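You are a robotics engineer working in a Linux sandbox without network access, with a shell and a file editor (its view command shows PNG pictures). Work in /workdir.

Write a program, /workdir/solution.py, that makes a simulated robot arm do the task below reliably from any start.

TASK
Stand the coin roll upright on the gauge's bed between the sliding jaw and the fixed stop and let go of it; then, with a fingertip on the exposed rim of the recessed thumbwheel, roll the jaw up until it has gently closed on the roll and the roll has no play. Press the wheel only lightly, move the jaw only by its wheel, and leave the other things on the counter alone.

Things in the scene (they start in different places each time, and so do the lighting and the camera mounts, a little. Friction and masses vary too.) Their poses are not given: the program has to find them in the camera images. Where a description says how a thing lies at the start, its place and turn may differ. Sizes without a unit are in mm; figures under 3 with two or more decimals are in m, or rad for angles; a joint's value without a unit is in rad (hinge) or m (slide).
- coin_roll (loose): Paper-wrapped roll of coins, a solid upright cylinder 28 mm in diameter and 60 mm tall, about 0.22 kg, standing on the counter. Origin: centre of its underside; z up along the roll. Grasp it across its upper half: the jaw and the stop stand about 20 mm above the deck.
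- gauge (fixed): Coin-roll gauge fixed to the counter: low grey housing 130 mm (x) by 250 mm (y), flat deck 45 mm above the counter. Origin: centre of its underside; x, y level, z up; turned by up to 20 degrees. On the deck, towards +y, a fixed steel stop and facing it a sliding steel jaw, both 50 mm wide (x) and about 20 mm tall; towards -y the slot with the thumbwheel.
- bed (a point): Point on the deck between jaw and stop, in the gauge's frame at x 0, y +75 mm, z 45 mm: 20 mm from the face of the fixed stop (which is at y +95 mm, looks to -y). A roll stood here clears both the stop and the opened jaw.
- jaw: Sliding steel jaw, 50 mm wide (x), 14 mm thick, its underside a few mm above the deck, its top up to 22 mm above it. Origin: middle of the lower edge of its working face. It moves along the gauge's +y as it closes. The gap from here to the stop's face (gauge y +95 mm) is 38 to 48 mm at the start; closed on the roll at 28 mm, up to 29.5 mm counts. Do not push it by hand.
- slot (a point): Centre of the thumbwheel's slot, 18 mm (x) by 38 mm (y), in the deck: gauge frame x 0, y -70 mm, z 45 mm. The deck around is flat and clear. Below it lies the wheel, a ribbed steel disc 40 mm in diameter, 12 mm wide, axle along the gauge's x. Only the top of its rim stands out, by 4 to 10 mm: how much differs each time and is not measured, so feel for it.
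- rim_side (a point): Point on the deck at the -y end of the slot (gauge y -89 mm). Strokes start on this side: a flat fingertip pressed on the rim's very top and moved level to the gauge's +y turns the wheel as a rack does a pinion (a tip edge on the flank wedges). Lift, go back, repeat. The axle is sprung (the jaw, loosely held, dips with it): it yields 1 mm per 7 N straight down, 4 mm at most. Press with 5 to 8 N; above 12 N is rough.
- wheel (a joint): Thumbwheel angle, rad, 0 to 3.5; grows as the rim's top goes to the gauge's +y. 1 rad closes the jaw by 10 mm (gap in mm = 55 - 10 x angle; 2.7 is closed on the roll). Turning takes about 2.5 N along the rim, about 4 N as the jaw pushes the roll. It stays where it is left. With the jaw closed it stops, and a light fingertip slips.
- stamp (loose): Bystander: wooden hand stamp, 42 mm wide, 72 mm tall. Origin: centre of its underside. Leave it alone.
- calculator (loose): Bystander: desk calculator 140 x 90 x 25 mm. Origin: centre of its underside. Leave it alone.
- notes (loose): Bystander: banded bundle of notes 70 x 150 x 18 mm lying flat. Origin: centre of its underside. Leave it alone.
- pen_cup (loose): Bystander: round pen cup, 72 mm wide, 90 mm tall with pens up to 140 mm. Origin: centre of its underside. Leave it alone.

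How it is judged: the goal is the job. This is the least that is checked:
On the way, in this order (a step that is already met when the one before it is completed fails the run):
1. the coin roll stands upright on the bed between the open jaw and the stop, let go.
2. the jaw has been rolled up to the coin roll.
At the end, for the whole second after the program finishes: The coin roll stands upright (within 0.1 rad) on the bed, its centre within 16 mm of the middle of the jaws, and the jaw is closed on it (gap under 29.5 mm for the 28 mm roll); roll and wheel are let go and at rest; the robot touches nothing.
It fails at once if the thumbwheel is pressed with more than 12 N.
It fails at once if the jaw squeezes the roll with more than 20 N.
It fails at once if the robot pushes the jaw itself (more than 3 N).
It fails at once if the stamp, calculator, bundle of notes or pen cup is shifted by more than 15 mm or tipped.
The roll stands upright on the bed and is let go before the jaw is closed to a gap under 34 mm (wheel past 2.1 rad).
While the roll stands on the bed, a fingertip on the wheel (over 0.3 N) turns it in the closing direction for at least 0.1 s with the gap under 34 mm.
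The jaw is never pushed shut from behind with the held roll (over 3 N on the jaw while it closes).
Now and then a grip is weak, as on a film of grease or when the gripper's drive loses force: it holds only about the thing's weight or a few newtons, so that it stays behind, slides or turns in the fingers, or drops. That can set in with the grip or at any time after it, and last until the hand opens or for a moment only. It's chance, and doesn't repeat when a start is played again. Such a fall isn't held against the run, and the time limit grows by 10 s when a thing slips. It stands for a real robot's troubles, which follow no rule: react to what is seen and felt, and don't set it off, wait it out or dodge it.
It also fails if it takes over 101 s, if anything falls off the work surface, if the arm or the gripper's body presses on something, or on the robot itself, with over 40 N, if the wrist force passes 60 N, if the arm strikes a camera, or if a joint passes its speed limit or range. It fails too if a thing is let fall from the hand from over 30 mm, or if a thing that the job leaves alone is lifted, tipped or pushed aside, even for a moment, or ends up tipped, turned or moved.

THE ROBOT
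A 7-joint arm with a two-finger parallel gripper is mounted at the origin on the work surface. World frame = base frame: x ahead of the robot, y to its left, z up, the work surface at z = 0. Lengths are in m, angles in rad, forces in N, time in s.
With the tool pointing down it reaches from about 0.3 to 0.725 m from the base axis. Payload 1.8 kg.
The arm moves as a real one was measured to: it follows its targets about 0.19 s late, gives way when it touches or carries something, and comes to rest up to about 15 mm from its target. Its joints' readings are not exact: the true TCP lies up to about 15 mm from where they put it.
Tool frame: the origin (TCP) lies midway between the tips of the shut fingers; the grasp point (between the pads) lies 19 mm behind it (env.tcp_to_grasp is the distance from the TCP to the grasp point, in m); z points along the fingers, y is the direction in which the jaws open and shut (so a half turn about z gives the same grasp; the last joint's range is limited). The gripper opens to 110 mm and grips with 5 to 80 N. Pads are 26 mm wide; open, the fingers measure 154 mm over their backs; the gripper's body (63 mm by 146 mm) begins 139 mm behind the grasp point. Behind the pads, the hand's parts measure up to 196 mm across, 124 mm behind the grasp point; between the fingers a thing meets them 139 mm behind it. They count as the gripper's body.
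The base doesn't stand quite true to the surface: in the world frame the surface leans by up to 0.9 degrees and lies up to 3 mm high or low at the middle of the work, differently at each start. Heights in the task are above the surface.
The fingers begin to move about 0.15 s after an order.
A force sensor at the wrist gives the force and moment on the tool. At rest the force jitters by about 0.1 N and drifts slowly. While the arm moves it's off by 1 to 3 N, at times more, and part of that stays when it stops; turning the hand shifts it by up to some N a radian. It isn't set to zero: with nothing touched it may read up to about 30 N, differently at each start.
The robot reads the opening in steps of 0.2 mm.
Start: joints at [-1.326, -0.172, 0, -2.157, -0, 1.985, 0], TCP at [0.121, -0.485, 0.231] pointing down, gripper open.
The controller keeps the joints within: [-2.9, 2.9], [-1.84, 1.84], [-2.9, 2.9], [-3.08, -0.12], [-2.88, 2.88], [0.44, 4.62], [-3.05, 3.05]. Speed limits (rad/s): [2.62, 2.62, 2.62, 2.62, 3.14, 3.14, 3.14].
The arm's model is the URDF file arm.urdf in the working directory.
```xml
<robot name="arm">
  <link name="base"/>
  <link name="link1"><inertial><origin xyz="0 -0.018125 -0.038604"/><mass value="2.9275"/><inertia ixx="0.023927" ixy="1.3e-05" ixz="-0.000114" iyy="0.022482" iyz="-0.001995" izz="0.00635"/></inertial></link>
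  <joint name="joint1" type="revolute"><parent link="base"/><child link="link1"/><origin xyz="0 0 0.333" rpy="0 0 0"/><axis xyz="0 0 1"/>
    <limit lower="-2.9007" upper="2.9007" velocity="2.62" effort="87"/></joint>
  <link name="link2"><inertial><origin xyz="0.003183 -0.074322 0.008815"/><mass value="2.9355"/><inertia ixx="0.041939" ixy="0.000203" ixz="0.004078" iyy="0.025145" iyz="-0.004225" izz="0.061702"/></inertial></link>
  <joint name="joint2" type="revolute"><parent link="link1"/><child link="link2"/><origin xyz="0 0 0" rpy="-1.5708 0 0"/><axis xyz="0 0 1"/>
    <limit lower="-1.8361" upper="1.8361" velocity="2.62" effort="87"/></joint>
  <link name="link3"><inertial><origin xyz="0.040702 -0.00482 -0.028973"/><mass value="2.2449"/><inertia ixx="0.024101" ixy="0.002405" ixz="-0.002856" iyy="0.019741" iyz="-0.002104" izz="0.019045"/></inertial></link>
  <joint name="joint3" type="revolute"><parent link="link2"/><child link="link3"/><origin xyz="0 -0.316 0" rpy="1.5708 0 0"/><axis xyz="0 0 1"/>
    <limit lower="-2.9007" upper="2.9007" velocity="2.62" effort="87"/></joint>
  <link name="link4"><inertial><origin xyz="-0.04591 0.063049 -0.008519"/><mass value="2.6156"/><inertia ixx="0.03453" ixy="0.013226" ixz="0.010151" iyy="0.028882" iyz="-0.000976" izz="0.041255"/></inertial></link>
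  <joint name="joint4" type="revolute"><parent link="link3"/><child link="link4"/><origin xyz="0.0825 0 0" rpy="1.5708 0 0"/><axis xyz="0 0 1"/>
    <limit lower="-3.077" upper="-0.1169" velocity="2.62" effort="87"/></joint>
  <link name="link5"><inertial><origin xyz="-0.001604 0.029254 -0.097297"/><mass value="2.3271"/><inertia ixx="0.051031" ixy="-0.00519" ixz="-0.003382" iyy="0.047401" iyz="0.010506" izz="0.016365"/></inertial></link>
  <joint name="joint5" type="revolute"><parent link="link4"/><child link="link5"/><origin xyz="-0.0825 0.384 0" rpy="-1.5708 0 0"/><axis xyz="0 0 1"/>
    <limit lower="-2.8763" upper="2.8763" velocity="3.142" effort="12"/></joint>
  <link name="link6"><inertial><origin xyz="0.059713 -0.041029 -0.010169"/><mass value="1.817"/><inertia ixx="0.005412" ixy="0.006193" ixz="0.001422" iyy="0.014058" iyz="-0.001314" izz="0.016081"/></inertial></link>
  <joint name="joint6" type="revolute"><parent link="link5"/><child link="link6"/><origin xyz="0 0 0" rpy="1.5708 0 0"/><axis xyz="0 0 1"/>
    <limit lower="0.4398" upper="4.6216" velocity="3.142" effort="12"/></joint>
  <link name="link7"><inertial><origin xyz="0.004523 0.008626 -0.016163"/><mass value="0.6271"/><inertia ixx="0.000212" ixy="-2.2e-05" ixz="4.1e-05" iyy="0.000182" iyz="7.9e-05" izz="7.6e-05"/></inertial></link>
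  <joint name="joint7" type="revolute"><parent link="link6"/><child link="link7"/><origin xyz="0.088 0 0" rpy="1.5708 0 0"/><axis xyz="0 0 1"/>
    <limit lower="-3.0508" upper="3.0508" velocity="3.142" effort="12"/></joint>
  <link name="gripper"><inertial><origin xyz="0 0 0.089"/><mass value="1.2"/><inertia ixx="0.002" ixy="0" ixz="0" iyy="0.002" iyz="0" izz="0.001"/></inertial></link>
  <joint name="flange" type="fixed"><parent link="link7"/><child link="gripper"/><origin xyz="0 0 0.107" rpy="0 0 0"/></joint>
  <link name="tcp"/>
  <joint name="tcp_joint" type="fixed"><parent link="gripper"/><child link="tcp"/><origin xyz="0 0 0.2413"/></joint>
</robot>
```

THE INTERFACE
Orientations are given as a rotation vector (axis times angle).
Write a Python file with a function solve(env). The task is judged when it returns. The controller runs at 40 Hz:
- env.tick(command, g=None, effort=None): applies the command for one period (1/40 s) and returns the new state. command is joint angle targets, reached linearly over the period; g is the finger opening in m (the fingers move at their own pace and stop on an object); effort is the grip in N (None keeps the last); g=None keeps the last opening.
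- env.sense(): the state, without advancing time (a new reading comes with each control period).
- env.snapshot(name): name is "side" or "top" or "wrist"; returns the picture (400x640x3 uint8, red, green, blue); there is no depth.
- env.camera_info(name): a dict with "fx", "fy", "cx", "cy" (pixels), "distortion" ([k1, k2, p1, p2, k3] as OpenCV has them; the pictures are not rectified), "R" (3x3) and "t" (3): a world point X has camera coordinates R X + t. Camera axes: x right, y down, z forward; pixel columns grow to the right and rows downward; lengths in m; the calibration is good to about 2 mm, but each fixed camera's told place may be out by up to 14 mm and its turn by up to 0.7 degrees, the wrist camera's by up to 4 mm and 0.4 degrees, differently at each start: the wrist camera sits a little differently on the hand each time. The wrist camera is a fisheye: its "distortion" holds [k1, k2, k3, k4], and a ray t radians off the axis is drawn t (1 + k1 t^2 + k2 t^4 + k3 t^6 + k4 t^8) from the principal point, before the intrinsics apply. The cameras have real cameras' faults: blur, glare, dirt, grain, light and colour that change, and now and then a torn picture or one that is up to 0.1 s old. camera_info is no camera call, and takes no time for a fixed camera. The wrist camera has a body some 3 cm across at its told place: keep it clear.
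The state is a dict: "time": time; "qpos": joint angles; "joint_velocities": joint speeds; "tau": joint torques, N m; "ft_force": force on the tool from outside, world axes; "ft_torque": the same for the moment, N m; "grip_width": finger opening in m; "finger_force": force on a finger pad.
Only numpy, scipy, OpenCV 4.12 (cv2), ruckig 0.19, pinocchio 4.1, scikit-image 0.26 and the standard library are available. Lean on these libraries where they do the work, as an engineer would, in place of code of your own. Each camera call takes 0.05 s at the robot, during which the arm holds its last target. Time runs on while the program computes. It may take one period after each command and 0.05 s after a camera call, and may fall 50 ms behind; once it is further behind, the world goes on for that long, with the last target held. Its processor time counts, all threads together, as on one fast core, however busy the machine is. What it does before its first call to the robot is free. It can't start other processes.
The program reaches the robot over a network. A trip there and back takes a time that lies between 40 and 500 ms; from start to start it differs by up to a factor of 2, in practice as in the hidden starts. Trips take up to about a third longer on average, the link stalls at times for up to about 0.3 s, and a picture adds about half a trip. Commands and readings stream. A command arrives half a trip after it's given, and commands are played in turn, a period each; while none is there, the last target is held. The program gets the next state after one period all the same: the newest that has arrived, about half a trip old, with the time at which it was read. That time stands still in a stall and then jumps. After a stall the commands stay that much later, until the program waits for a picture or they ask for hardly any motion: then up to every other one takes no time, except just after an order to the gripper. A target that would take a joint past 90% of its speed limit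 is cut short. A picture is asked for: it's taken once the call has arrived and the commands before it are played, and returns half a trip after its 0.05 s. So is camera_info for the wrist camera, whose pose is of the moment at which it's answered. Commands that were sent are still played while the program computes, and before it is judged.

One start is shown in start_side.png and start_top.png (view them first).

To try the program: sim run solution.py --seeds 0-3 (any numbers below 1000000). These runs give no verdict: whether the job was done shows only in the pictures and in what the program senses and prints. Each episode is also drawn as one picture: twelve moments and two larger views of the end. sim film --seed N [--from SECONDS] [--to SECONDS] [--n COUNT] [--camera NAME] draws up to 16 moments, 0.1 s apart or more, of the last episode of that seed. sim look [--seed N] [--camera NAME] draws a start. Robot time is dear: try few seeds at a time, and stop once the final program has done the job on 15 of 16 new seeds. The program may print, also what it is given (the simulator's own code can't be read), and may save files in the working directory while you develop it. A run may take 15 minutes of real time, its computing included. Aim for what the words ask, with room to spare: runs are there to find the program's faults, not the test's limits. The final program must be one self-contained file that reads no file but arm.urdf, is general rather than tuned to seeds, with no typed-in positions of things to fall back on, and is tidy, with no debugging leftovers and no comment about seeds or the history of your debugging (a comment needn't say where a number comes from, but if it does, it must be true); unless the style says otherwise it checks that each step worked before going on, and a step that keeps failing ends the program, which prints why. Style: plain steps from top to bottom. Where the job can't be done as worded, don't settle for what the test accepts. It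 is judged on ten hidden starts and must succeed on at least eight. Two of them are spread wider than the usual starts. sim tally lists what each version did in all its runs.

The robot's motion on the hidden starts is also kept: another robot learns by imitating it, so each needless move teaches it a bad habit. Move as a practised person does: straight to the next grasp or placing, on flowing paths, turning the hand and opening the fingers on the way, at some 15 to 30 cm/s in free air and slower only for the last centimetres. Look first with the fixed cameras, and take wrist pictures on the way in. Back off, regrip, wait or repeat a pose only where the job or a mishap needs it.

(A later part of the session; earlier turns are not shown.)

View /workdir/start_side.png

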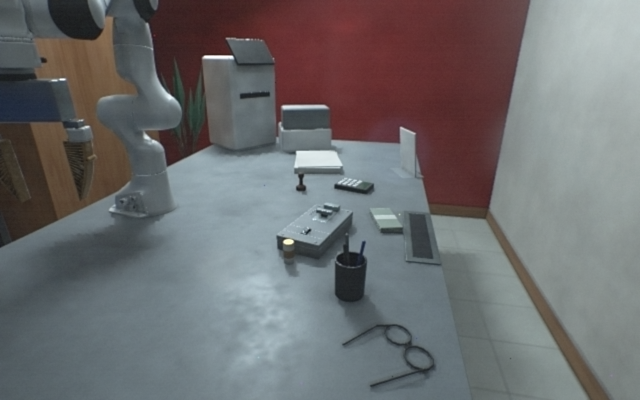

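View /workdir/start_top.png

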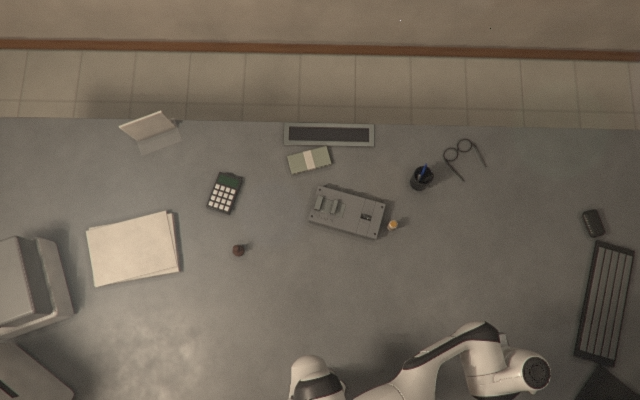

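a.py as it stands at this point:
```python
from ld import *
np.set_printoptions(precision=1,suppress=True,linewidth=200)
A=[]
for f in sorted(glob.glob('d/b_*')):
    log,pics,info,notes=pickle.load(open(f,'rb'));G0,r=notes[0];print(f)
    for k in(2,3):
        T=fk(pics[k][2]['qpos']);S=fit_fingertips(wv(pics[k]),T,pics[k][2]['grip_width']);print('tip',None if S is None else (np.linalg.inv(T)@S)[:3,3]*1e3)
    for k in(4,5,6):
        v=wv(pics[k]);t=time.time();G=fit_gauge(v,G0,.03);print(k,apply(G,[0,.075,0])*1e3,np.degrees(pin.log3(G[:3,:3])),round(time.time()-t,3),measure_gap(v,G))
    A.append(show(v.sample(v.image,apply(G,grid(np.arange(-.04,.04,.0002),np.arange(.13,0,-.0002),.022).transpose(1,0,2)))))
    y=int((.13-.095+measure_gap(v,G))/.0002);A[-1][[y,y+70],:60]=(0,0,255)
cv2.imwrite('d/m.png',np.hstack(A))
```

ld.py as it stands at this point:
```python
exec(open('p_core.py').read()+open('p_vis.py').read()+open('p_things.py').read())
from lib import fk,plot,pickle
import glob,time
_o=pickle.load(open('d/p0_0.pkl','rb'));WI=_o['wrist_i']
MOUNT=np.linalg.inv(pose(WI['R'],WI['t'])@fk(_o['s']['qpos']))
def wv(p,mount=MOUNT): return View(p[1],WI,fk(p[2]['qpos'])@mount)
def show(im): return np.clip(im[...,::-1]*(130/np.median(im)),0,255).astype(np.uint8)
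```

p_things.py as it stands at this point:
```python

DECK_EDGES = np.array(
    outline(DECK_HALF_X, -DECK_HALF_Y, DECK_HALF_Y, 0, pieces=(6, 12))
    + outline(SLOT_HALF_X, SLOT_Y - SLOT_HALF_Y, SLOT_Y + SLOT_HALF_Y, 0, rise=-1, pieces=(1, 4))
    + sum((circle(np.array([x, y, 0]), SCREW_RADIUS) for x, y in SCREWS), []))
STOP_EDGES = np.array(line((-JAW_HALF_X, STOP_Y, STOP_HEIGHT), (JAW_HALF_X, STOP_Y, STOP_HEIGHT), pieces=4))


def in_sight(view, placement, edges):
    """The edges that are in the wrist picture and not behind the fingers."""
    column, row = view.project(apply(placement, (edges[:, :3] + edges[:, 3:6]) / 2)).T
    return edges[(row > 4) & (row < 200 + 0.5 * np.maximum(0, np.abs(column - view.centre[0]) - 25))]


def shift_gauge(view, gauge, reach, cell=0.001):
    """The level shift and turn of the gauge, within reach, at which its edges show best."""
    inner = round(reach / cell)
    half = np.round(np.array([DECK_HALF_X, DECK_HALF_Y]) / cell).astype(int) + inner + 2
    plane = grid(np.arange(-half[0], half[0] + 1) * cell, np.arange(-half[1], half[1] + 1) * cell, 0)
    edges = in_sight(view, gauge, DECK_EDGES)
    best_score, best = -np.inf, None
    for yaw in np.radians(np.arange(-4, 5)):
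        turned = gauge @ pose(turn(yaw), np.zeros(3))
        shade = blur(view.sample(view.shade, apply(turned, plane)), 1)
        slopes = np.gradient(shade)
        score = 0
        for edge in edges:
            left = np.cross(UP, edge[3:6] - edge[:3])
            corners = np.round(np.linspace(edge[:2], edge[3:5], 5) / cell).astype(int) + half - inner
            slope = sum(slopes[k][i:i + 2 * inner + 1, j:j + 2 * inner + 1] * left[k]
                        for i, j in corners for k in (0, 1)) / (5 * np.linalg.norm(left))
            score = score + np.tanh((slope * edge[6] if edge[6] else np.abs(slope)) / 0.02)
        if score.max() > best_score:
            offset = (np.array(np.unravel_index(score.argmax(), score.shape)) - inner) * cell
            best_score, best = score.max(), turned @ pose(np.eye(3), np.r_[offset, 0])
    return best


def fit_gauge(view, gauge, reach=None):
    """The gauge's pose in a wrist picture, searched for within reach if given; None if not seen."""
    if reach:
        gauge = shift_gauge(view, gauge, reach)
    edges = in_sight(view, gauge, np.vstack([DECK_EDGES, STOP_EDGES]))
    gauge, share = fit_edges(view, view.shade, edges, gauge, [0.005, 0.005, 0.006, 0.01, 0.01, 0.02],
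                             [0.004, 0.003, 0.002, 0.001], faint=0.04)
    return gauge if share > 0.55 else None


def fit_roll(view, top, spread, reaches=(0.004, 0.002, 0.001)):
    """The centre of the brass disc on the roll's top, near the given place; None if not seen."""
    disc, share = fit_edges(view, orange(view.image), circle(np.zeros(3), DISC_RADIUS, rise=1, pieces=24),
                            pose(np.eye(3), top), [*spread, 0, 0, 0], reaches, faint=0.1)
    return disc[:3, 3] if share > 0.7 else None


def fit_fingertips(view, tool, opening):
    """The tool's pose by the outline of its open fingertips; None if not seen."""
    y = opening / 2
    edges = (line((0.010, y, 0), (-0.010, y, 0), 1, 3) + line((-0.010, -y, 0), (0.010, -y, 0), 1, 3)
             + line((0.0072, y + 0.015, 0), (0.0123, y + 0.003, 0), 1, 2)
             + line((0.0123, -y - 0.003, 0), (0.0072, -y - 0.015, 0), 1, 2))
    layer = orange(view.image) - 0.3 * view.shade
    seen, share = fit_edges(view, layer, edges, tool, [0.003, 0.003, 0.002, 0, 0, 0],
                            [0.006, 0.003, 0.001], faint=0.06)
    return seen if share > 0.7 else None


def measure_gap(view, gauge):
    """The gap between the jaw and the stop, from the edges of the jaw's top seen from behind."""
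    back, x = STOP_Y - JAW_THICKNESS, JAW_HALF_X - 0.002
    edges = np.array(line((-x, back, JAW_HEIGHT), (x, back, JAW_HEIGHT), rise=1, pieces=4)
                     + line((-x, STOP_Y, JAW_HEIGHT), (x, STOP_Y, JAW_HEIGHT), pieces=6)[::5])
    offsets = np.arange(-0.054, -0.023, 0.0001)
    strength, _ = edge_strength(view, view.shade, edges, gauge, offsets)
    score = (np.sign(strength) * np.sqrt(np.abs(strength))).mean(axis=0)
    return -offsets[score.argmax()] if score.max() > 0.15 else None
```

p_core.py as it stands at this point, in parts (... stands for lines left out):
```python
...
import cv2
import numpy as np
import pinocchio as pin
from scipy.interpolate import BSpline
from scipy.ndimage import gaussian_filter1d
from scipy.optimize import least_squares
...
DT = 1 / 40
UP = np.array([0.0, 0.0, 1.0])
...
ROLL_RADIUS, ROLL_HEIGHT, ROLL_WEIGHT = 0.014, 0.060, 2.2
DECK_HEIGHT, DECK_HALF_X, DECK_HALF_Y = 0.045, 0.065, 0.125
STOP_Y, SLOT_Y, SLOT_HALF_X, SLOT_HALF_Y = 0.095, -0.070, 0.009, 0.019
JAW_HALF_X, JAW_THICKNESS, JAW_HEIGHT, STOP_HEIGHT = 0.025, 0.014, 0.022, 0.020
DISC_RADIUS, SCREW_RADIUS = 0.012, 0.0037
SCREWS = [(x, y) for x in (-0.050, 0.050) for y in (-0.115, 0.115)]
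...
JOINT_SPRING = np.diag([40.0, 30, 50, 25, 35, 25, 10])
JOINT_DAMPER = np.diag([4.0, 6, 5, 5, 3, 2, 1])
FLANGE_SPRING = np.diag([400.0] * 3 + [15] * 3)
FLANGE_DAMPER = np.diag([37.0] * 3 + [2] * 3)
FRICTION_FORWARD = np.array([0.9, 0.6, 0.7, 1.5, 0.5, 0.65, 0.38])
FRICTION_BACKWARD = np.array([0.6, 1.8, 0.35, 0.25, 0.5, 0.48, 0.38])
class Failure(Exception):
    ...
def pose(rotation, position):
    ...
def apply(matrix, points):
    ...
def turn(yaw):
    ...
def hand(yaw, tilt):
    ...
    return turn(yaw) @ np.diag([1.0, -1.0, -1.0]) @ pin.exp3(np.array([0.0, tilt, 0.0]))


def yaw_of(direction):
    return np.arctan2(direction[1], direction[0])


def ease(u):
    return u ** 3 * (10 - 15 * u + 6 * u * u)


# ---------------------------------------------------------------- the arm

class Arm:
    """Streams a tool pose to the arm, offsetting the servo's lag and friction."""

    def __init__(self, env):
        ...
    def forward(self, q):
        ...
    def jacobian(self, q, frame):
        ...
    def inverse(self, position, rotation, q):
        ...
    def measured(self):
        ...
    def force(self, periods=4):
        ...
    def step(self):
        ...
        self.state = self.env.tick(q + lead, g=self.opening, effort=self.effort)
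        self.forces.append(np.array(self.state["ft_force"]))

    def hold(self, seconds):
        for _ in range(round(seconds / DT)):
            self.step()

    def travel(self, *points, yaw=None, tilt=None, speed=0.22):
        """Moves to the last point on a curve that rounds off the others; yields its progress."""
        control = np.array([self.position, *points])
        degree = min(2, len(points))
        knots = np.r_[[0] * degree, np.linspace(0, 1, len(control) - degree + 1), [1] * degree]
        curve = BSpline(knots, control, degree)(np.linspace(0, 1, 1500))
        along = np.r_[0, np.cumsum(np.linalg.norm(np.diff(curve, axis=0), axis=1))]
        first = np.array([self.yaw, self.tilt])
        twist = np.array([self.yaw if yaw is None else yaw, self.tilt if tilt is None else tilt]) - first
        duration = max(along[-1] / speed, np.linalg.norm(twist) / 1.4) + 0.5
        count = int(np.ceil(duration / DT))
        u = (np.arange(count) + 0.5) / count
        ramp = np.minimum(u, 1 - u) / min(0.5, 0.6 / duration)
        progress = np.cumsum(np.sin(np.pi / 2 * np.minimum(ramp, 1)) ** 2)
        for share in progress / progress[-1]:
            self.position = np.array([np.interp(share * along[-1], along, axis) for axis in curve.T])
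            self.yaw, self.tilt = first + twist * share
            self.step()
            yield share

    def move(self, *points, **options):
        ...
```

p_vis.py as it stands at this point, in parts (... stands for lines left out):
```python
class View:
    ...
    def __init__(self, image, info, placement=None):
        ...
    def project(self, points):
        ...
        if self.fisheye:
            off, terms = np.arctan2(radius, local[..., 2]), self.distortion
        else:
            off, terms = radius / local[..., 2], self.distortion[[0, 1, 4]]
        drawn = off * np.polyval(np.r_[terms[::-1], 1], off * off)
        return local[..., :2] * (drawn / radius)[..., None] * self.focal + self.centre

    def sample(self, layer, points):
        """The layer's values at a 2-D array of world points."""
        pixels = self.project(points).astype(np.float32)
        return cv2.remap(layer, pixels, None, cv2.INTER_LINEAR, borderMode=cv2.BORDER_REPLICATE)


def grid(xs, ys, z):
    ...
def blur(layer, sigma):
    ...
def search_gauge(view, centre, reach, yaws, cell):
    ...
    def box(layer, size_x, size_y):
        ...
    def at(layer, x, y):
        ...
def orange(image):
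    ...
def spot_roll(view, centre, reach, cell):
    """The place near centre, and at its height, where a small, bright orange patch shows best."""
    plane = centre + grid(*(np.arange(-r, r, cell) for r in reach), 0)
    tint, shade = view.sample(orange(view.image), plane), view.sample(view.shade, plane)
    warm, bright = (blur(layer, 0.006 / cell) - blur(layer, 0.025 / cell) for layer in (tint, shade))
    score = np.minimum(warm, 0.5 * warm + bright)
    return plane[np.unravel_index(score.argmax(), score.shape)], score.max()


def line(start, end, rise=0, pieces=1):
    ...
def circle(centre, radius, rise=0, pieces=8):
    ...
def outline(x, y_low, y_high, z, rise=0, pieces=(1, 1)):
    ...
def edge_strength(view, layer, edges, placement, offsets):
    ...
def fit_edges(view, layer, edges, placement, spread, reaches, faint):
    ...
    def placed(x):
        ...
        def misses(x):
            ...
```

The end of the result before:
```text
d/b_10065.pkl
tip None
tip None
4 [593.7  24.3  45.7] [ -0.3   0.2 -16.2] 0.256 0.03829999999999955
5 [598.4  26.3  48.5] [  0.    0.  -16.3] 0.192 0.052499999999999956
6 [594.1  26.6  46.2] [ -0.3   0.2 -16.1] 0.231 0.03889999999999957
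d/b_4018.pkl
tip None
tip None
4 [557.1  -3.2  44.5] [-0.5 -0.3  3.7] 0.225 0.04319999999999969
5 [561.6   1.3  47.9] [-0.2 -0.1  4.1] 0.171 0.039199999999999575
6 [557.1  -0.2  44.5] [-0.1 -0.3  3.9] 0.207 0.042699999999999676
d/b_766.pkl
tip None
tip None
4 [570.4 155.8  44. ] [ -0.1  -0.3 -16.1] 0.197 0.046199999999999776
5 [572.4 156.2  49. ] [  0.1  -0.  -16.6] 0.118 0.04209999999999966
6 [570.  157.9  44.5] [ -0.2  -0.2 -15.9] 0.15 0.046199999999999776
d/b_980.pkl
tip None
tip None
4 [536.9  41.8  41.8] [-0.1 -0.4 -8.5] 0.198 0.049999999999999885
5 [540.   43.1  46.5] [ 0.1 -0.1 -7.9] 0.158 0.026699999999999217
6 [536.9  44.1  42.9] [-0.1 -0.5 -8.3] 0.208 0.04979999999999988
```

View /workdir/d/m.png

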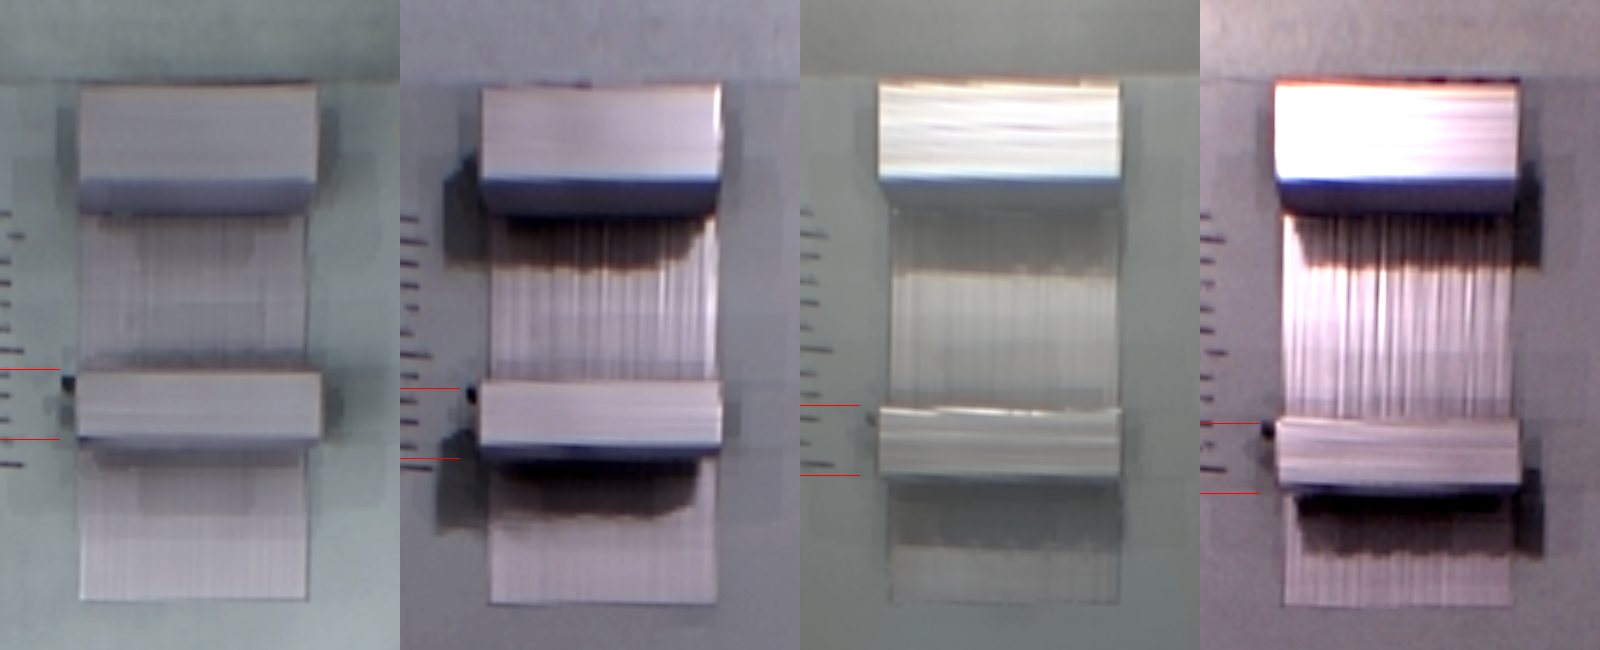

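```bash
cd /workdir; python3 - <<'E'
s=open('p_things.py').read()
s=s.replace("(-0.010, y, 0), 1, 3)","(-0.010, y, 0), -1, 3)").replace("(0.010, -y, 0), 1, 3)","(0.010, -y, 0), -1, 3)").replace("0), 1, 2)","0), -1, 2)")
s=s.replace('''    strength, _ = edge_strength(view, view.shade, edges, gauge, offsets)
    score = (np.sign(strength) * np.sqrt(np.abs(strength))).mean(axis=0)
    return -offsets[score.argmax()] if score.max() > 0.15 else None''','''    light = view.image.astype(np.float32).mean(axis=2)
    light /= np.median(view.sample(light, apply(gauge, grid([-x, 0, x], np.linspace(0, STOP_Y, 20), 0))))
    strength, _ = edge_strength(view, light, edges, gauge, offsets)
    score = strength[:4].mean(axis=0) + 0.5 * strength[4:].mean(axis=0)
    return -offsets[score.argmax()] if score.max() > 0.08 else None''')
s=s.replace('''            slope = sum(slopes[k][i:i + 2 * inner + 1, j:j + 2 * inner + 1] * left[k]
                        for i, j in corners for k in (0, 1)) / (5 * np.linalg.norm(left))''','''            slope = sum(slopes[k][i:i + 2 * inner + 1, j:j + 2 * inner + 1] * float(left[k])
                        for i, j in corners for k in (0, 1) if left[k]) / float(5 * np.linalg.norm(left))''')
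open('p_things.py','w').write(s)
E
python3 a.py
```

```text
d/b_10065.pkl
tip [-0.7  0.3  1.1]
tip [-0.5  0.5  0. ]
4 [593.7  24.3  45.7] [ -0.3   0.2 -16.2] 0.148 0.03799999999999954
5 [598.4  26.3  48.5] [  0.    0.  -16.3] 0.117 0.05229999999999995
6 [594.1  26.6  46.2] [ -0.3   0.2 -16.1] 0.12 0.038799999999999564
d/b_4018.pkl
tip [-1.9  0.1 -1.2]
tip [-2.1  0.3 -0.5]
4 [557.1  -3.2  44.5] [-0.5 -0.3  3.7] 0.128 0.0400999999999996
5 [561.6   1.3  47.9] [-0.2 -0.1  4.1] 0.096 0.03899999999999957
6 [557.1  -0.2  44.5] [-0.1 -0.3  3.9] 0.131 0.039899999999999596
d/b_766.pkl
tip [-4.8  1.  -0.3]
tip [-4.8  1.  -0.1]
4 [570.4 155.8  44. ] [ -0.1  -0.3 -16.1] 0.129 0.04599999999999977
5 [572.4 156.2  49. ] [  0.1  -0.  -16.6] 0.112 0.04219999999999966
6 [570.  157.9  44.5] [ -0.2  -0.2 -15.9] 0.113 0.046199999999999776
d/b_980.pkl
tip [1.4 1.2 0.3]
tip [1.5 1.1 0.6]
4 [536.9  41.8  41.8] [-0.1 -0.4 -8.5] 0.119 0.04799999999999983
5 [540.   43.1  46.5] [ 0.1 -0.1 -7.9] 0.087 0.04539999999999975
6 [536.9  44.1  42.9] [-0.1 -0.5 -8.3] 0.116 0.04769999999999982
```

```bash
cd /workdir; python3 - <<'E'
s=open('p_core.py').read()
s=s.replace('''    def travel(self, *points, yaw=None, tilt=None, speed=0.22):''','''    def travel(self, *points, yaw=None, tilt=None, speed=0.25, end_speed=0.0):''')
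s=s.replace('''        progress = np.cumsum(np.sin(np.pi / 2 * np.minimum(ramp, 1)) ** 2)
''','''        pace = np.sin(np.pi / 2 * np.minimum(ramp, 1)) ** 2
        creep = min(1.0, end_speed * DT * pace.sum() / (along[-1] + 1e-9))
        progress = np.cumsum(np.where(u < 0.5, pace, creep + (1 - creep) * pace))
''')
s=s.replace('''            pass

''','''            pass

    def brake(self):
        velocity = self.jacobian(self.q, self.tcp_frame)[:3] @ self.speed
        for share in np.linspace(1, 0, 8):
            self.position = self.position + velocity * share * DT
            self.step()

    def feel_down(self, free_force, contact, depth, speed):
        """Creeps down until the upward force has grown by contact; False if it has not within depth."""
        for _ in range(round(depth / speed / DT)):
            if self.force()[2] - free_force[2] > contact:
                return True
            self.position = self.position - UP * speed * DT
            self.step()
        return False

    def grip(self, opening, effort):
        """Orders the fingers and waits until they have stopped; returns their opening."""
        self.opening, self.effort = opening, effort
        widths = [self.state["grip_width"]]
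        for _ in range(round(2.5 / DT)):
            self.step()
            widths.append(self.state["grip_width"])
            if abs(widths[-1] - widths[0]) > 0.003 and np.ptp(widths[-5:]) < 0.0003:
                break
        return widths[-1]

''')
s=s.replace('''def ease(u):
    return u ** 3 * (10 - 15 * u + 6 * u * u)


''','')
open('p_core.py','w').write(s)
s=open('p_vis.py').read()
s=s.replace('''    score = np.minimum(warm, 0.5 * warm + bright)
''','''    score = np.minimum(warm, 0.5 * warm + bright) * view.shows(plane, margin=10)
''')
s=s.replace('''    def sample(self''','''    def shows(self, points, margin=0):
        """Which world points are in the picture and, for the wrist camera, ahead of the fingers."""
        column, row = np.moveaxis(self.project(points), -1, 0)
        height, width = self.shade.shape
        if self.fisheye:
            height = np.minimum(310, 202 + 0.5 * np.maximum(0, np.abs(column - self.centre[0]) - 35))
        return (row > 4) & (row < height - margin) & (column > 4) & (column < width - 4)

    def sample(self''')
open('p_vis.py','w').write(s)
s=open('p_things.py').read()
i=s.index('    """The edges that are in');j=s.index('def shift_gauge')
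s=s[:i]+'''    return edges[view.shows(apply(placement, (edges[:, :3] + edges[:, 3:6]) / 2))]


'''+s[j:]
open('p_things.py','w').write(s)
E
cat > p_task.py <<'E'

class Cameras:
    def __init__(self, env, arm):
        self.env, self.arm = env, arm
        self.top_info, self.wrist_info = env.camera_info("top"), env.camera_info("wrist")
        self.mount = np.linalg.inv(pose(self.wrist_info["R"], self.wrist_info["t"]) @ arm.measured())

    def top(self):
        return View(self.env.snapshot("top"), self.top_info)

    def wrist(self):
        self.arm.hold(0.15)
        image = self.env.snapshot("wrist")
        self.arm.state = self.env.sense()
        return View(image, self.wrist_info, self.arm.measured() @ self.mount)

    def align(self, view):
        """Corrects the camera's place on the hand by where it sees the open fingertips."""
        tool = self.arm.measured()
        seen = fit_fingertips(view, tool, self.arm.state["grip_width"])
        if seen is not None:
            self.mount = np.linalg.inv(seen) @ tool @ self.mount
        return View(view.image, self.wrist_info, tool @ self.mount)


# ---------------------------------------------------------------- the steps

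OPEN, GRIP_FORCE, GRIP_DEPTH = 0.060, 30, 0.032
BED_Y = STOP_Y - 0.0195
PRESS, STROKE_HALF, HOVER = 6.3, 0.0085, 0.020


def survey(cameras):
    for _ in range(3):
        view = cameras.top()
        gauge, gauge_score = search_gauge(view, np.array([0.52, 0, DECK_HEIGHT]), (0.24, 0.36),
                                          np.radians(np.arange(-35, 36, 2.5)), 0.003)
        top, roll_score = spot_roll(view, np.array([0.5, 0, ROLL_HEIGHT]), (0.25, 0.5), 0.003)
        print('survey', gauge_score, roll_score)
        if gauge_score > 6 and roll_score > 0.06:
            return gauge, top
    raise Failure("the top camera does not show the gauge and the roll")


def solve(env):
    arm = Arm(env)
    cameras = Cameras(env, arm)
    gauge, rough = survey(cameras)
    ahead = gauge[:3, 1]
    arm.opening = OPEN
    arm.move(rough - 0.06 * ahead + 0.06 * UP, yaw=yaw_of(ahead))
    view = cameras.align(cameras.wrist())
    top = fit_roll(view, spot_roll(view, rough, (0.05, 0.05), 0.001)[0], (0.005, 0.005, 0.006))
    print('roll', top, top - rough)
    gauge[:2, 3] += (top - rough)[:2]
    arm.move(top + 0.03 * UP, top - GRIP_DEPTH * UP, speed=0.14)
    print('grip', arm.grip(0, GRIP_FORCE), arm.state['time'])
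    arm.push = ROLL_WEIGHT * UP
    look = apply(gauge, [0, BED_Y - 0.06, 0.085])
    above = np.r_[top[:2], look[2] + 0.005]
    for _ in arm.travel(above, above + (look - above) * 0.35, look):
        if arm.state["grip_width"] < 0.02:
            arm.brake(); arm.opening = OPEN; print('LOST', arm.state['time'])
            arm.move(np.r_[arm.position[:2], 0.2] - 0.08 * ahead); cameras.wrist(); cameras.top(); arm.hold(2); cameras.wrist(); cameras.top()
            return
    view = cameras.wrist()
    free = arm.force(2)
    g0 = gauge
    gauge = fit_gauge(view, gauge, 0.022)
    tool = arm.measured()
    top = fit_roll(view, apply(tool, [0, 0, -GRIP_DEPTH]), (0.002, 0.002, 0.01))
    held = apply(np.linalg.inv(tool), top)
    print('gauge', gauge[:3, 3], gauge[:3, 3] - g0[:3, 3], 'held', held)
    ahead = gauge[:3, 1]
    yaw = yaw_of(ahead)
    seat = apply(gauge, [0, BED_Y, ROLL_HEIGHT]) - hand(yaw, 0) @ held
    arm.move(seat + 0.05 * UP, seat + 0.025 * UP, seat + 0.006 * UP, yaw=yaw, speed=0.09, end_speed=0.015)
    print('down', arm.feel_down(free, 2.5, 0.025, 0.015), arm.measured()[:3, 3] - seat, arm.state['time'])
    arm.position = np.r_[seat[:2], arm.measured()[2, 3]]
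    arm.push = np.zeros(3)
    arm.grip(0.05, GRIP_FORCE)
    hover = apply(gauge, [0, SLOT_Y - STROKE_HALF, HOVER])
    for share in arm.travel(apply(gauge, [0, BED_Y - 0.03, 0.055]), apply(gauge, [0, SLOT_Y, 0.04]), hover, speed=0.18):
        if share > 0.35:
            arm.opening = 0
    for stroke in range(5):
        view = cameras.wrist()
        free = arm.force(2)
        g0 = gauge
        gauge = fit_gauge(view, gauge, 0.006)
        gap = measure_gap(view, gauge)
        top = fit_roll(view, apply(gauge, [0, BED_Y + 0.002, ROLL_HEIGHT]), (0.005, 0.005, 0.003), (0.006, 0.003, 0.001))
        print('gap', gap, gauge[:3, 3] - g0[:3, 3], 'roll', None if top is None else apply(np.linalg.inv(gauge), top), arm.state['time'], arm.state['grip_width'])
        NOTES.append(gauge)
        if stroke and gap > last - 0.001:
            break
        last = gap
        ahead = gauge[:3, 1]
        start = apply(gauge, [0, SLOT_Y - STROKE_HALF, 0.013])
        arm.move(start, yaw=yaw_of(ahead), speed=0.1, end_speed=0.012)
        print(arm.feel_down(free, 1.5, 0.02, 0.012), apply(np.linalg.inv(gauge), arm.measured()[:3, 3]))
        start[2] = arm.measured()[2, 3] - 0.0007
        press = max(0, (start - arm.position)[2]) * 500
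        arm.position = start
        trim = 0
        for k in range(90):
            force = arm.force() - free
            if k > 20:
                trim = np.clip(trim + 1.2 * (PRESS - force[2]) * DT, -4, 3)
            press += np.clip(PRESS - press, -0.4, 0.4)
            u = np.clip((k - 14) / 52, 0, 1)
            arm.position = start + ahead * 2 * STROKE_HALF * (u * u * (3 - 2 * u))
            arm.push = -UP * (press + trim) + ahead * np.clip((k - 10) / 10, 0, 1) * 3.0
            arm.step()
        push = arm.push
        here = arm.measured()[:3, 3]
        arm.position = here
        for k in range(8):
            arm.push = push * (1 - (k + 1) / 8)
            arm.step()
        arm.move(here + 0.012 * UP, apply(gauge, [0, SLOT_Y - STROKE_HALF, HOVER]), speed=0.08)
    arm.move(arm.position + 0.05 * UP, speed=0.15)
E
cat > mk.sh <<'E'
cat p_core.py p_vis.py p_things.py p_task.py > solution.py
(cat solution.py; echo "TAG='$1'"; cat p_rec.py) > dev.py
E
sh mk.sh c; sim run dev.py --seeds 2-3
cat > pl.py <<'E'
from ld import *
import sys
pl=[]
for f in sys.argv[1:]:
    log,pics,info,notes=pickle.load(open(f,'rb'))
    w=[p for p in pics if p[0]=='wrist'];i0=[k for k,p in enumerate(w) if p[2]['grip_width']<.005][0]
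    G=pose(np.eye(3),np.zeros(3));T=fk(w[i0][2]['qpos']);G=pose(turn(yaw_of(T[:3,0])-np.pi/2),T[:3,3]);G=G@pose(np.eye(3),[0,.0085,-.02]);Gi=np.linalg.inv(G)
    log=[l for l in log if l[4]['time']>w[i0][2]['time']-.2]
    t=np.array([l[4]['time'] for l in log]);pc=apply(Gi,[l[0] for l in log]);pm=apply(Gi,[fk(l[4]['qpos'])[:3,3] for l in log]);F=(np.array([l[4]['ft_force'] for l in log])-w[i0][2]['ft_force'])@G[:3,:3];P=np.array([l[2] for l in log])@G[:3,:3]
    plot('d/tmp.png',t,[(f+' pos xyz, ref y z',np.clip(np.c_[pm,pc[:,1:]]*1e3,-12,22)),('force xyz, push y z',np.c_[F,-P[:,1:]])],H=300 if len(sys.argv)<4 else 200,W=1700);pl.append(cv2.imread('d/tmp.png'))
cv2.imwrite('d/pl.png',np.vstack(pl))
E
python3 pl.py d/c_*
```

View /workdir/d/pl.png

```text
seed 2: ran (32.06 s, 0.83 s of it while the program computed)
  peaks (forces smoothed over 0.04 s; joint_speed as a share of its limit): {'wrist_N': 9.13, 'joint_speed': 0.36}
  printed:
    log 766
    survey 9.104124 0.41419148
    roll [ 0.54949663 -0.32284215  0.05827322] [-0.01550337 -0.01784215 -0.00172678]
    grip 0.025330000000000002 5.4833
    gauge [0.5520877  0.08839247 0.04628103] [0.0065314  0.00593954 0.00128103] held [ 0.00340271 -0.00029326 -0.03287981]
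    down True [ 0.0011077  -0.00077306  0.00179103] 10.9583
    gap 0.04629999999999978 [-0.00266382  0.00290551 -0.00176198] roll [0.00207975 0.07014358 0.06698285] 13.6 0.00051
    True [ 0.0005705  -0.07844508  0.00733978]
    gap 0.036699999999999504 [-1.69766609e-05 -9.76431663e-05  2.16229074e-04] roll [0.00237285 0.07052188 0.06675614] 18.8333 0.00051
    True [ 0.00071102 -0.07888341  0.0070985 ]
    gap 0.02889999999999928 [-8.27331489e-06  1.01842700e-04 -3.56356293e-05] roll [0.00258825 0.07768826 0.06833322] 24.1417 0.00051
    True [ 0.00079127 -0.0790097   0.00695298]
    gap 0.028999999999999283 [-3.22281852e-05  8.93816475e-05 -2.20101863e-05] roll [0.00276788 0.0775511  0.06850915] 29.5917 0.00051
seed 3: ran (33.32 s, 0.57 s of it while the program computed)
  peaks (forces smoothed over 0.04 s; joint_speed as a share of its limit): {'wrist_N': 8.38, 'joint_speed': 0.39}
  printed:
    log 4018
    survey 8.371344 0.23749454
    roll [ 0.4888589  -0.36741756  0.05523385] [-0.0041411  -0.00541756 -0.00476615]
    grip 0.025330000000000002 5.7583
    gauge [ 0.56521412 -0.07407255  0.04716522] [0.00985631 0.01069762 0.00216522] held [ 3.66230716e-03 -8.11820259e-05 -3.61637307e-02]
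    down True [ 0.0004059  -0.00055585 -0.00107723] 11.0417
    gap 0.03979999999999959 [-0.00253747  0.00087572 -0.00190706] roll [-0.00097516  0.07293986  0.05595428] 13.8917 0.00051
    True [ 0.00023484 -0.07914139  0.00543613]
    gap 0.031799999999999363 [-6.73673106e-05  1.72284969e-04  2.41397401e-04] roll [-0.00054671  0.07832984  0.05694772] 19.675 0.00051
    True [ 9.94873505e-05 -7.90608205e-02  4.99041069e-03]
    gap 0.027699999999999246 [-4.91270546e-05  2.83338547e-05  7.19209374e-05] roll [-0.00036968  0.08260315  0.0565579 ] 25.2833 0.00051
    True [ 0.00013512 -0.07888499  0.00484473]
    gap 0.027899999999999252 [3.05027974e-05 1.47618584e-04 1.12009723e-04] roll [-0.00021614  0.08253501  0.05662571] 30.85 0.00051
seed 2 drawn, picture: /workdir/pics/film_9_2.png
seed 3 drawn, picture: /workdir/pics/film_9_3.png
2 run
```

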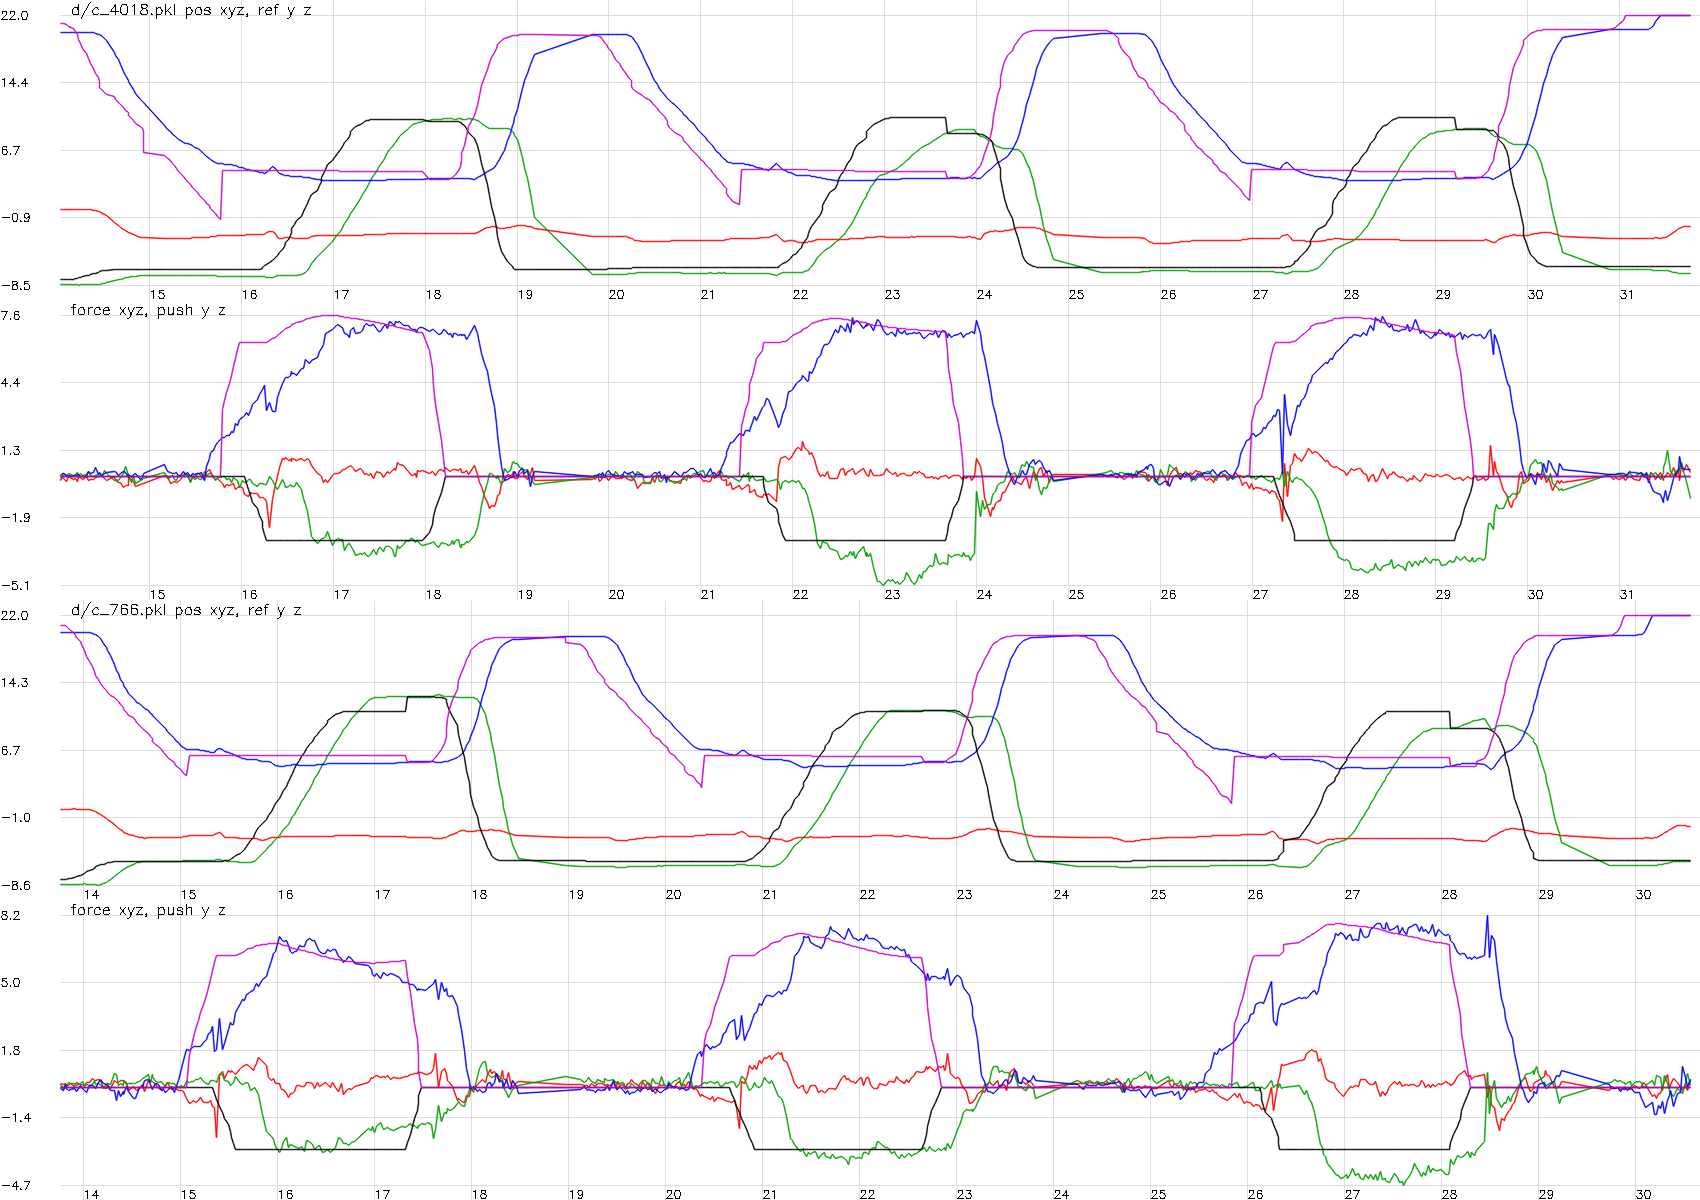

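```bash
cd /workdir; cat > a.py <<'E'
from ld import *
A=[]
for f in sorted(glob.glob('d/c_*')):
    log,pics,info,notes=pickle.load(open(f,'rb'));w=[p for p in pics if p[0]=='wrist']
    T=fk(w[0][2]['qpos']);S=fit_fingertips(wv(w[0]),T,w[0][2]['grip_width']);m=np.linalg.inv(S)@T@MOUNT;print((np.linalg.inv(T)@S)[:3,3])
    row=[cv2.resize(show(w[1][1])[115:275,255:385],(520,640),interpolation=cv2.INTER_CUBIC)]
    for k in(0,3):
        v=wv(w[2+k],m);G=notes[k];row.append(show(v.sample(v.image,apply(G,grid(np.arange(-.04,.04,.00016),.13-np.arange(640)*.00016,.022).transpose(1,0,2)))))
        y=int((.13-.095+measure_gap(v,G))/.00016);row[-1][[y,y+87,219],:60]=(0,0,255)
    A.append(np.hstack(row))
cv2.imwrite('d/m.png',np.vstack(A))
E
python3 a.py
```

View /workdir/d/m.png

View /workdir/pics/film_9_3.png

```text
[-0.0019  0.0001 -0.0012]
[-0.0048  0.001  -0.0003]
```

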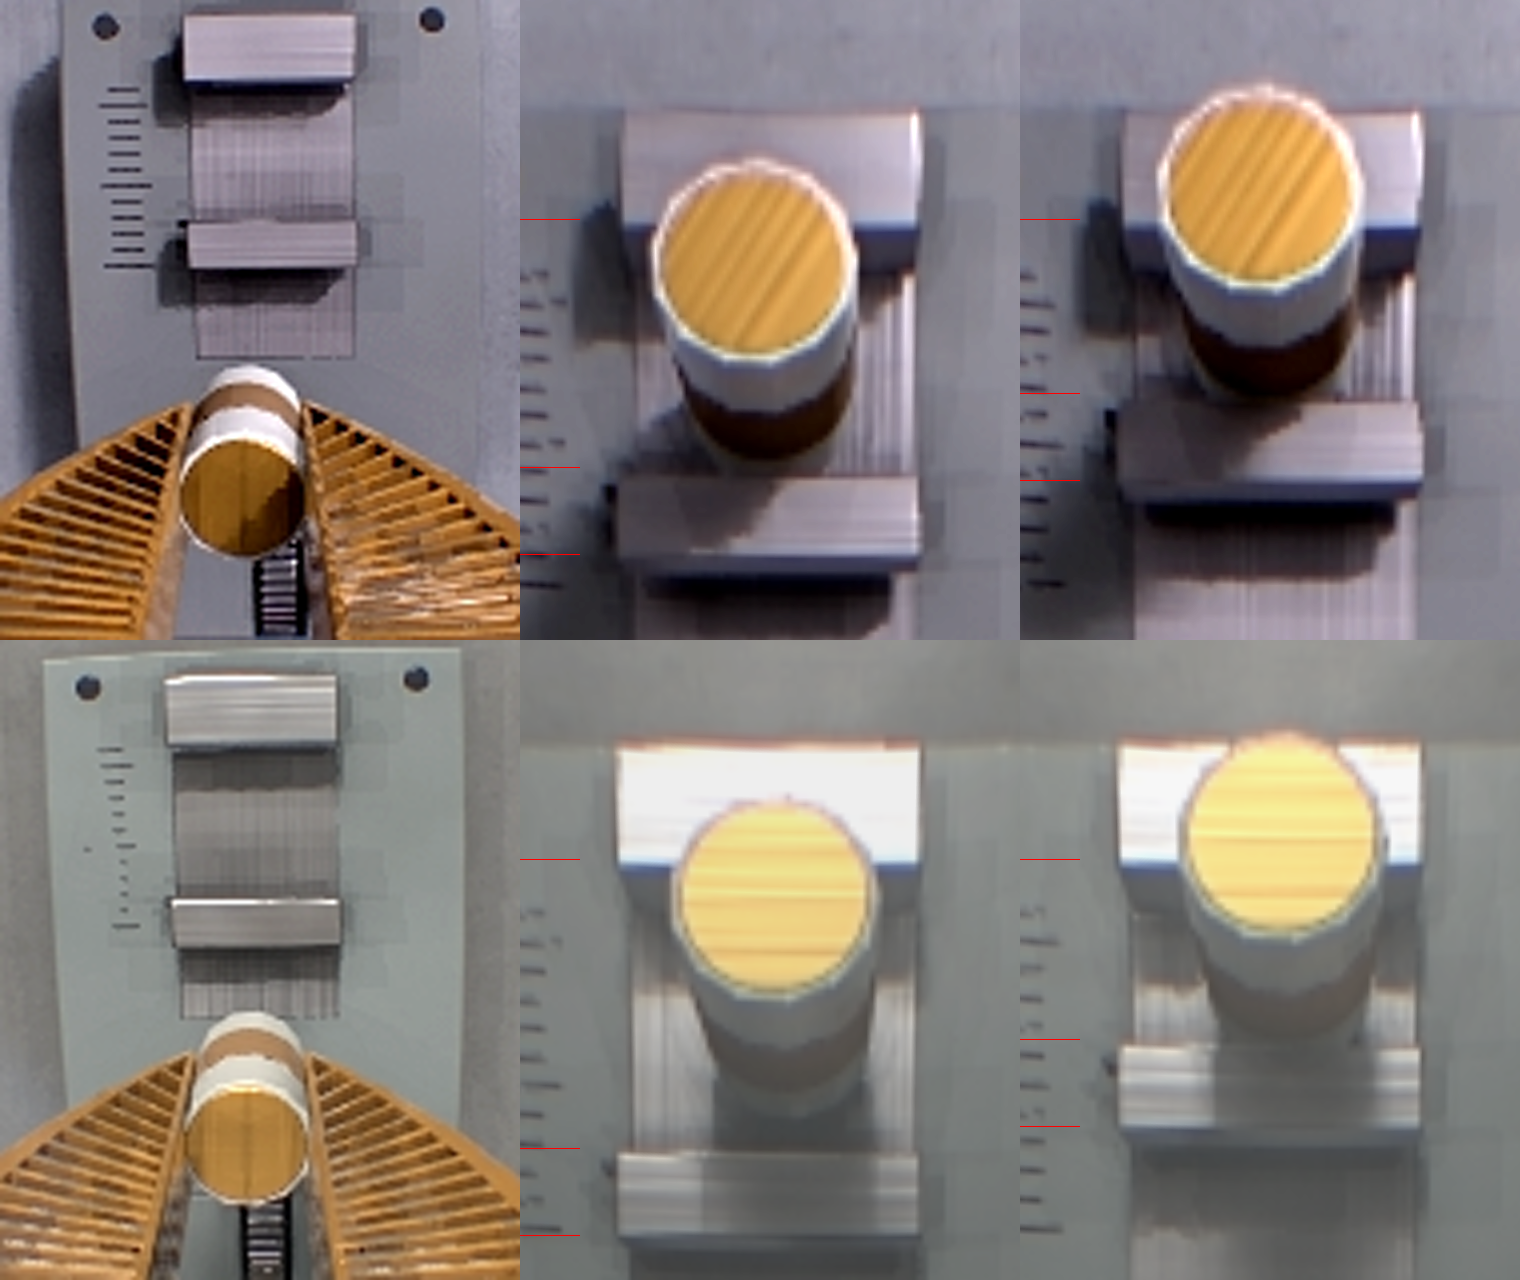

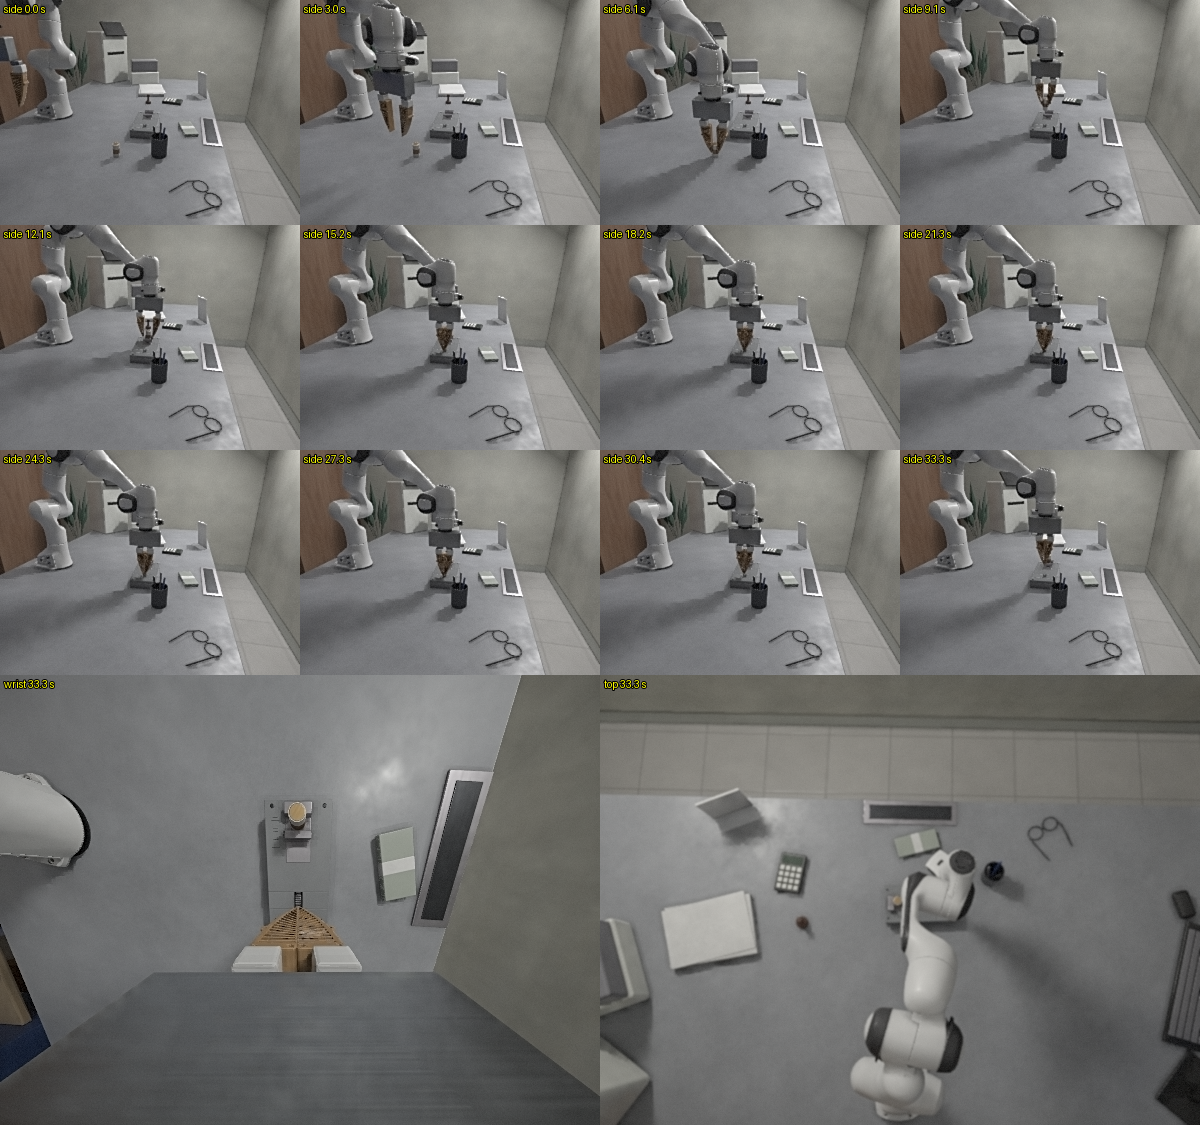

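```bash
cd /workdir; cat > p_probe.py <<'E'
TAG='e'
def solve(env):
    arm=Arm(env);cam=Cameras(env,arm);G,r=survey(cam);arm.opening=.06
    P=lambda x,y,z:apply(G,[x,y,z])
    arm.move(P(0,-.2,.13),P(0,-.07,.06),yaw=yaw_of(G[:3,1]));v=cam.align(cam.wrist());G=fit_gauge(v,G,.035);NOTES.append(G)
    def go(name,*pts,speed=.1):
        for p in pts:arm.move(P(*p),speed=speed)
        v=cam.wrist();g=fit_gauge(v,G,.006);d=np.linalg.inv(G)@g
        print(name,np.round(apply(d,[0,.03,0])*1e3-[0,30,0],1),np.round(np.degrees(pin.log3(d[:3,:3])),2))
    c=(0,-.07,.06)
    go('from +y',(0,-.04,.06),c);go('from -y',(0,-.1,.06),c)
    go('from +x',(.03,-.07,.06),c);go('from -x',(-.03,-.07,.06),c)
    go('up',(0,-.07,.11));go('down',c);go('down more',(0,-.07,.025));go('up',c)
    go('fwd slow',(0,-.03,.06),speed=.04);go('fwd slow',(0,.01,.06),speed=.04);go('back 6',(0,.004,.06));go('back',c)
E
cat p_core.py p_vis.py p_things.py p_task.py p_probe.py p_rec.py > dev.py; sim run dev.py --seeds 3,6
```

```text
seed 3: ran (28.48 s, 1.09 s of it while the program computed)
  peaks (forces smoothed over 0.04 s; joint_speed as a share of its limit): {'wrist_N': 1.4, 'joint_speed': 0.28}
  printed:
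    log 4018
    survey 8.371344 0.23749454
    from +y [ 0.   0.2 -1.2] [ 0.06 -0.12 -0.03]
    from -y [ 0.1  0.3 -1.1] [-0.14 -0.2   0.06]
    from +x [ 0.1  0.2 -1.1] [-0.05 -0.18  0.05]
    from -x [ 0.1  0.2 -1.2] [ 0.05 -0.19 -0.03]
    up [-0.2 -1.7 -1.3] [-0.1  -0.08 -0.05]
    down [-0.1  0.3 -1.5] [ 0.17 -0.29 -0.12]
    down more [ 0.2  1.6 -0.9] [-0.05 -0.16  0.09]
    up [-0.   0.1 -1.1] [ 0.1  -0.29 -0.11]
    fwd slow [1.5 0.6 1. ] [-0.23 -0.07  0.17]
    fwd slow [2.7 1.3 1.5] [-0.18 -0.01  0.25]
    back 6 [2.3 1.2 1.2] [ 0.02 -0.02  0.19]
    back [ 0.1  0.3 -1.1] [-0.03 -0.21  0.01]
seed 6: ran (29.83 s, 1.12 s of it while the program computed)
  peaks (forces smoothed over 0.04 s; joint_speed as a share of its limit): {'wrist_N': 1.77, 'joint_speed': 0.23}
  printed:
    log 3373
    survey 9.354633 0.35352725
    from +y [ 0.1 -0.3  0.1] [-0.16  0.18  0.02]
    from -y [ 0.  -0.2  0.1] [-0.18  0.05  0.03]
    from +x [ 0.  -0.5  0.2] [-0.15  0.05  0.02]
    from -x [ 0.  -0.2 -0.2] [-0.23  0.03 -0.03]
    up [ 0.5 -2.3  1.3] [-0.23  0.08 -0.07]
    down [ 0.  -0.4  0.4] [-0.19  0.09 -0.01]
    down more [-0.2  0.8  0.2] [0.05 0.   0.02]
    up [ 0.1 -0.3  0.1] [-0.25  0.15  0.02]
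    fwd slow [0.9 0.3 1.1] [-0.23  0.01 -0.03]
    fwd slow [1.9 0.8 1.5] [-0.26  0.03  0.04]
    back 6 [1.7 0.7 1.4] [-0.26  0.02 -0.07]
    back [ 0.1 -0.5  0.1] [0.01 0.13 0.05]
seed 3 drawn, picture: /workdir/pics/film_11_3.png
seed 6 drawn, picture: /workdir/pics/film_11_6.png
2 run
```

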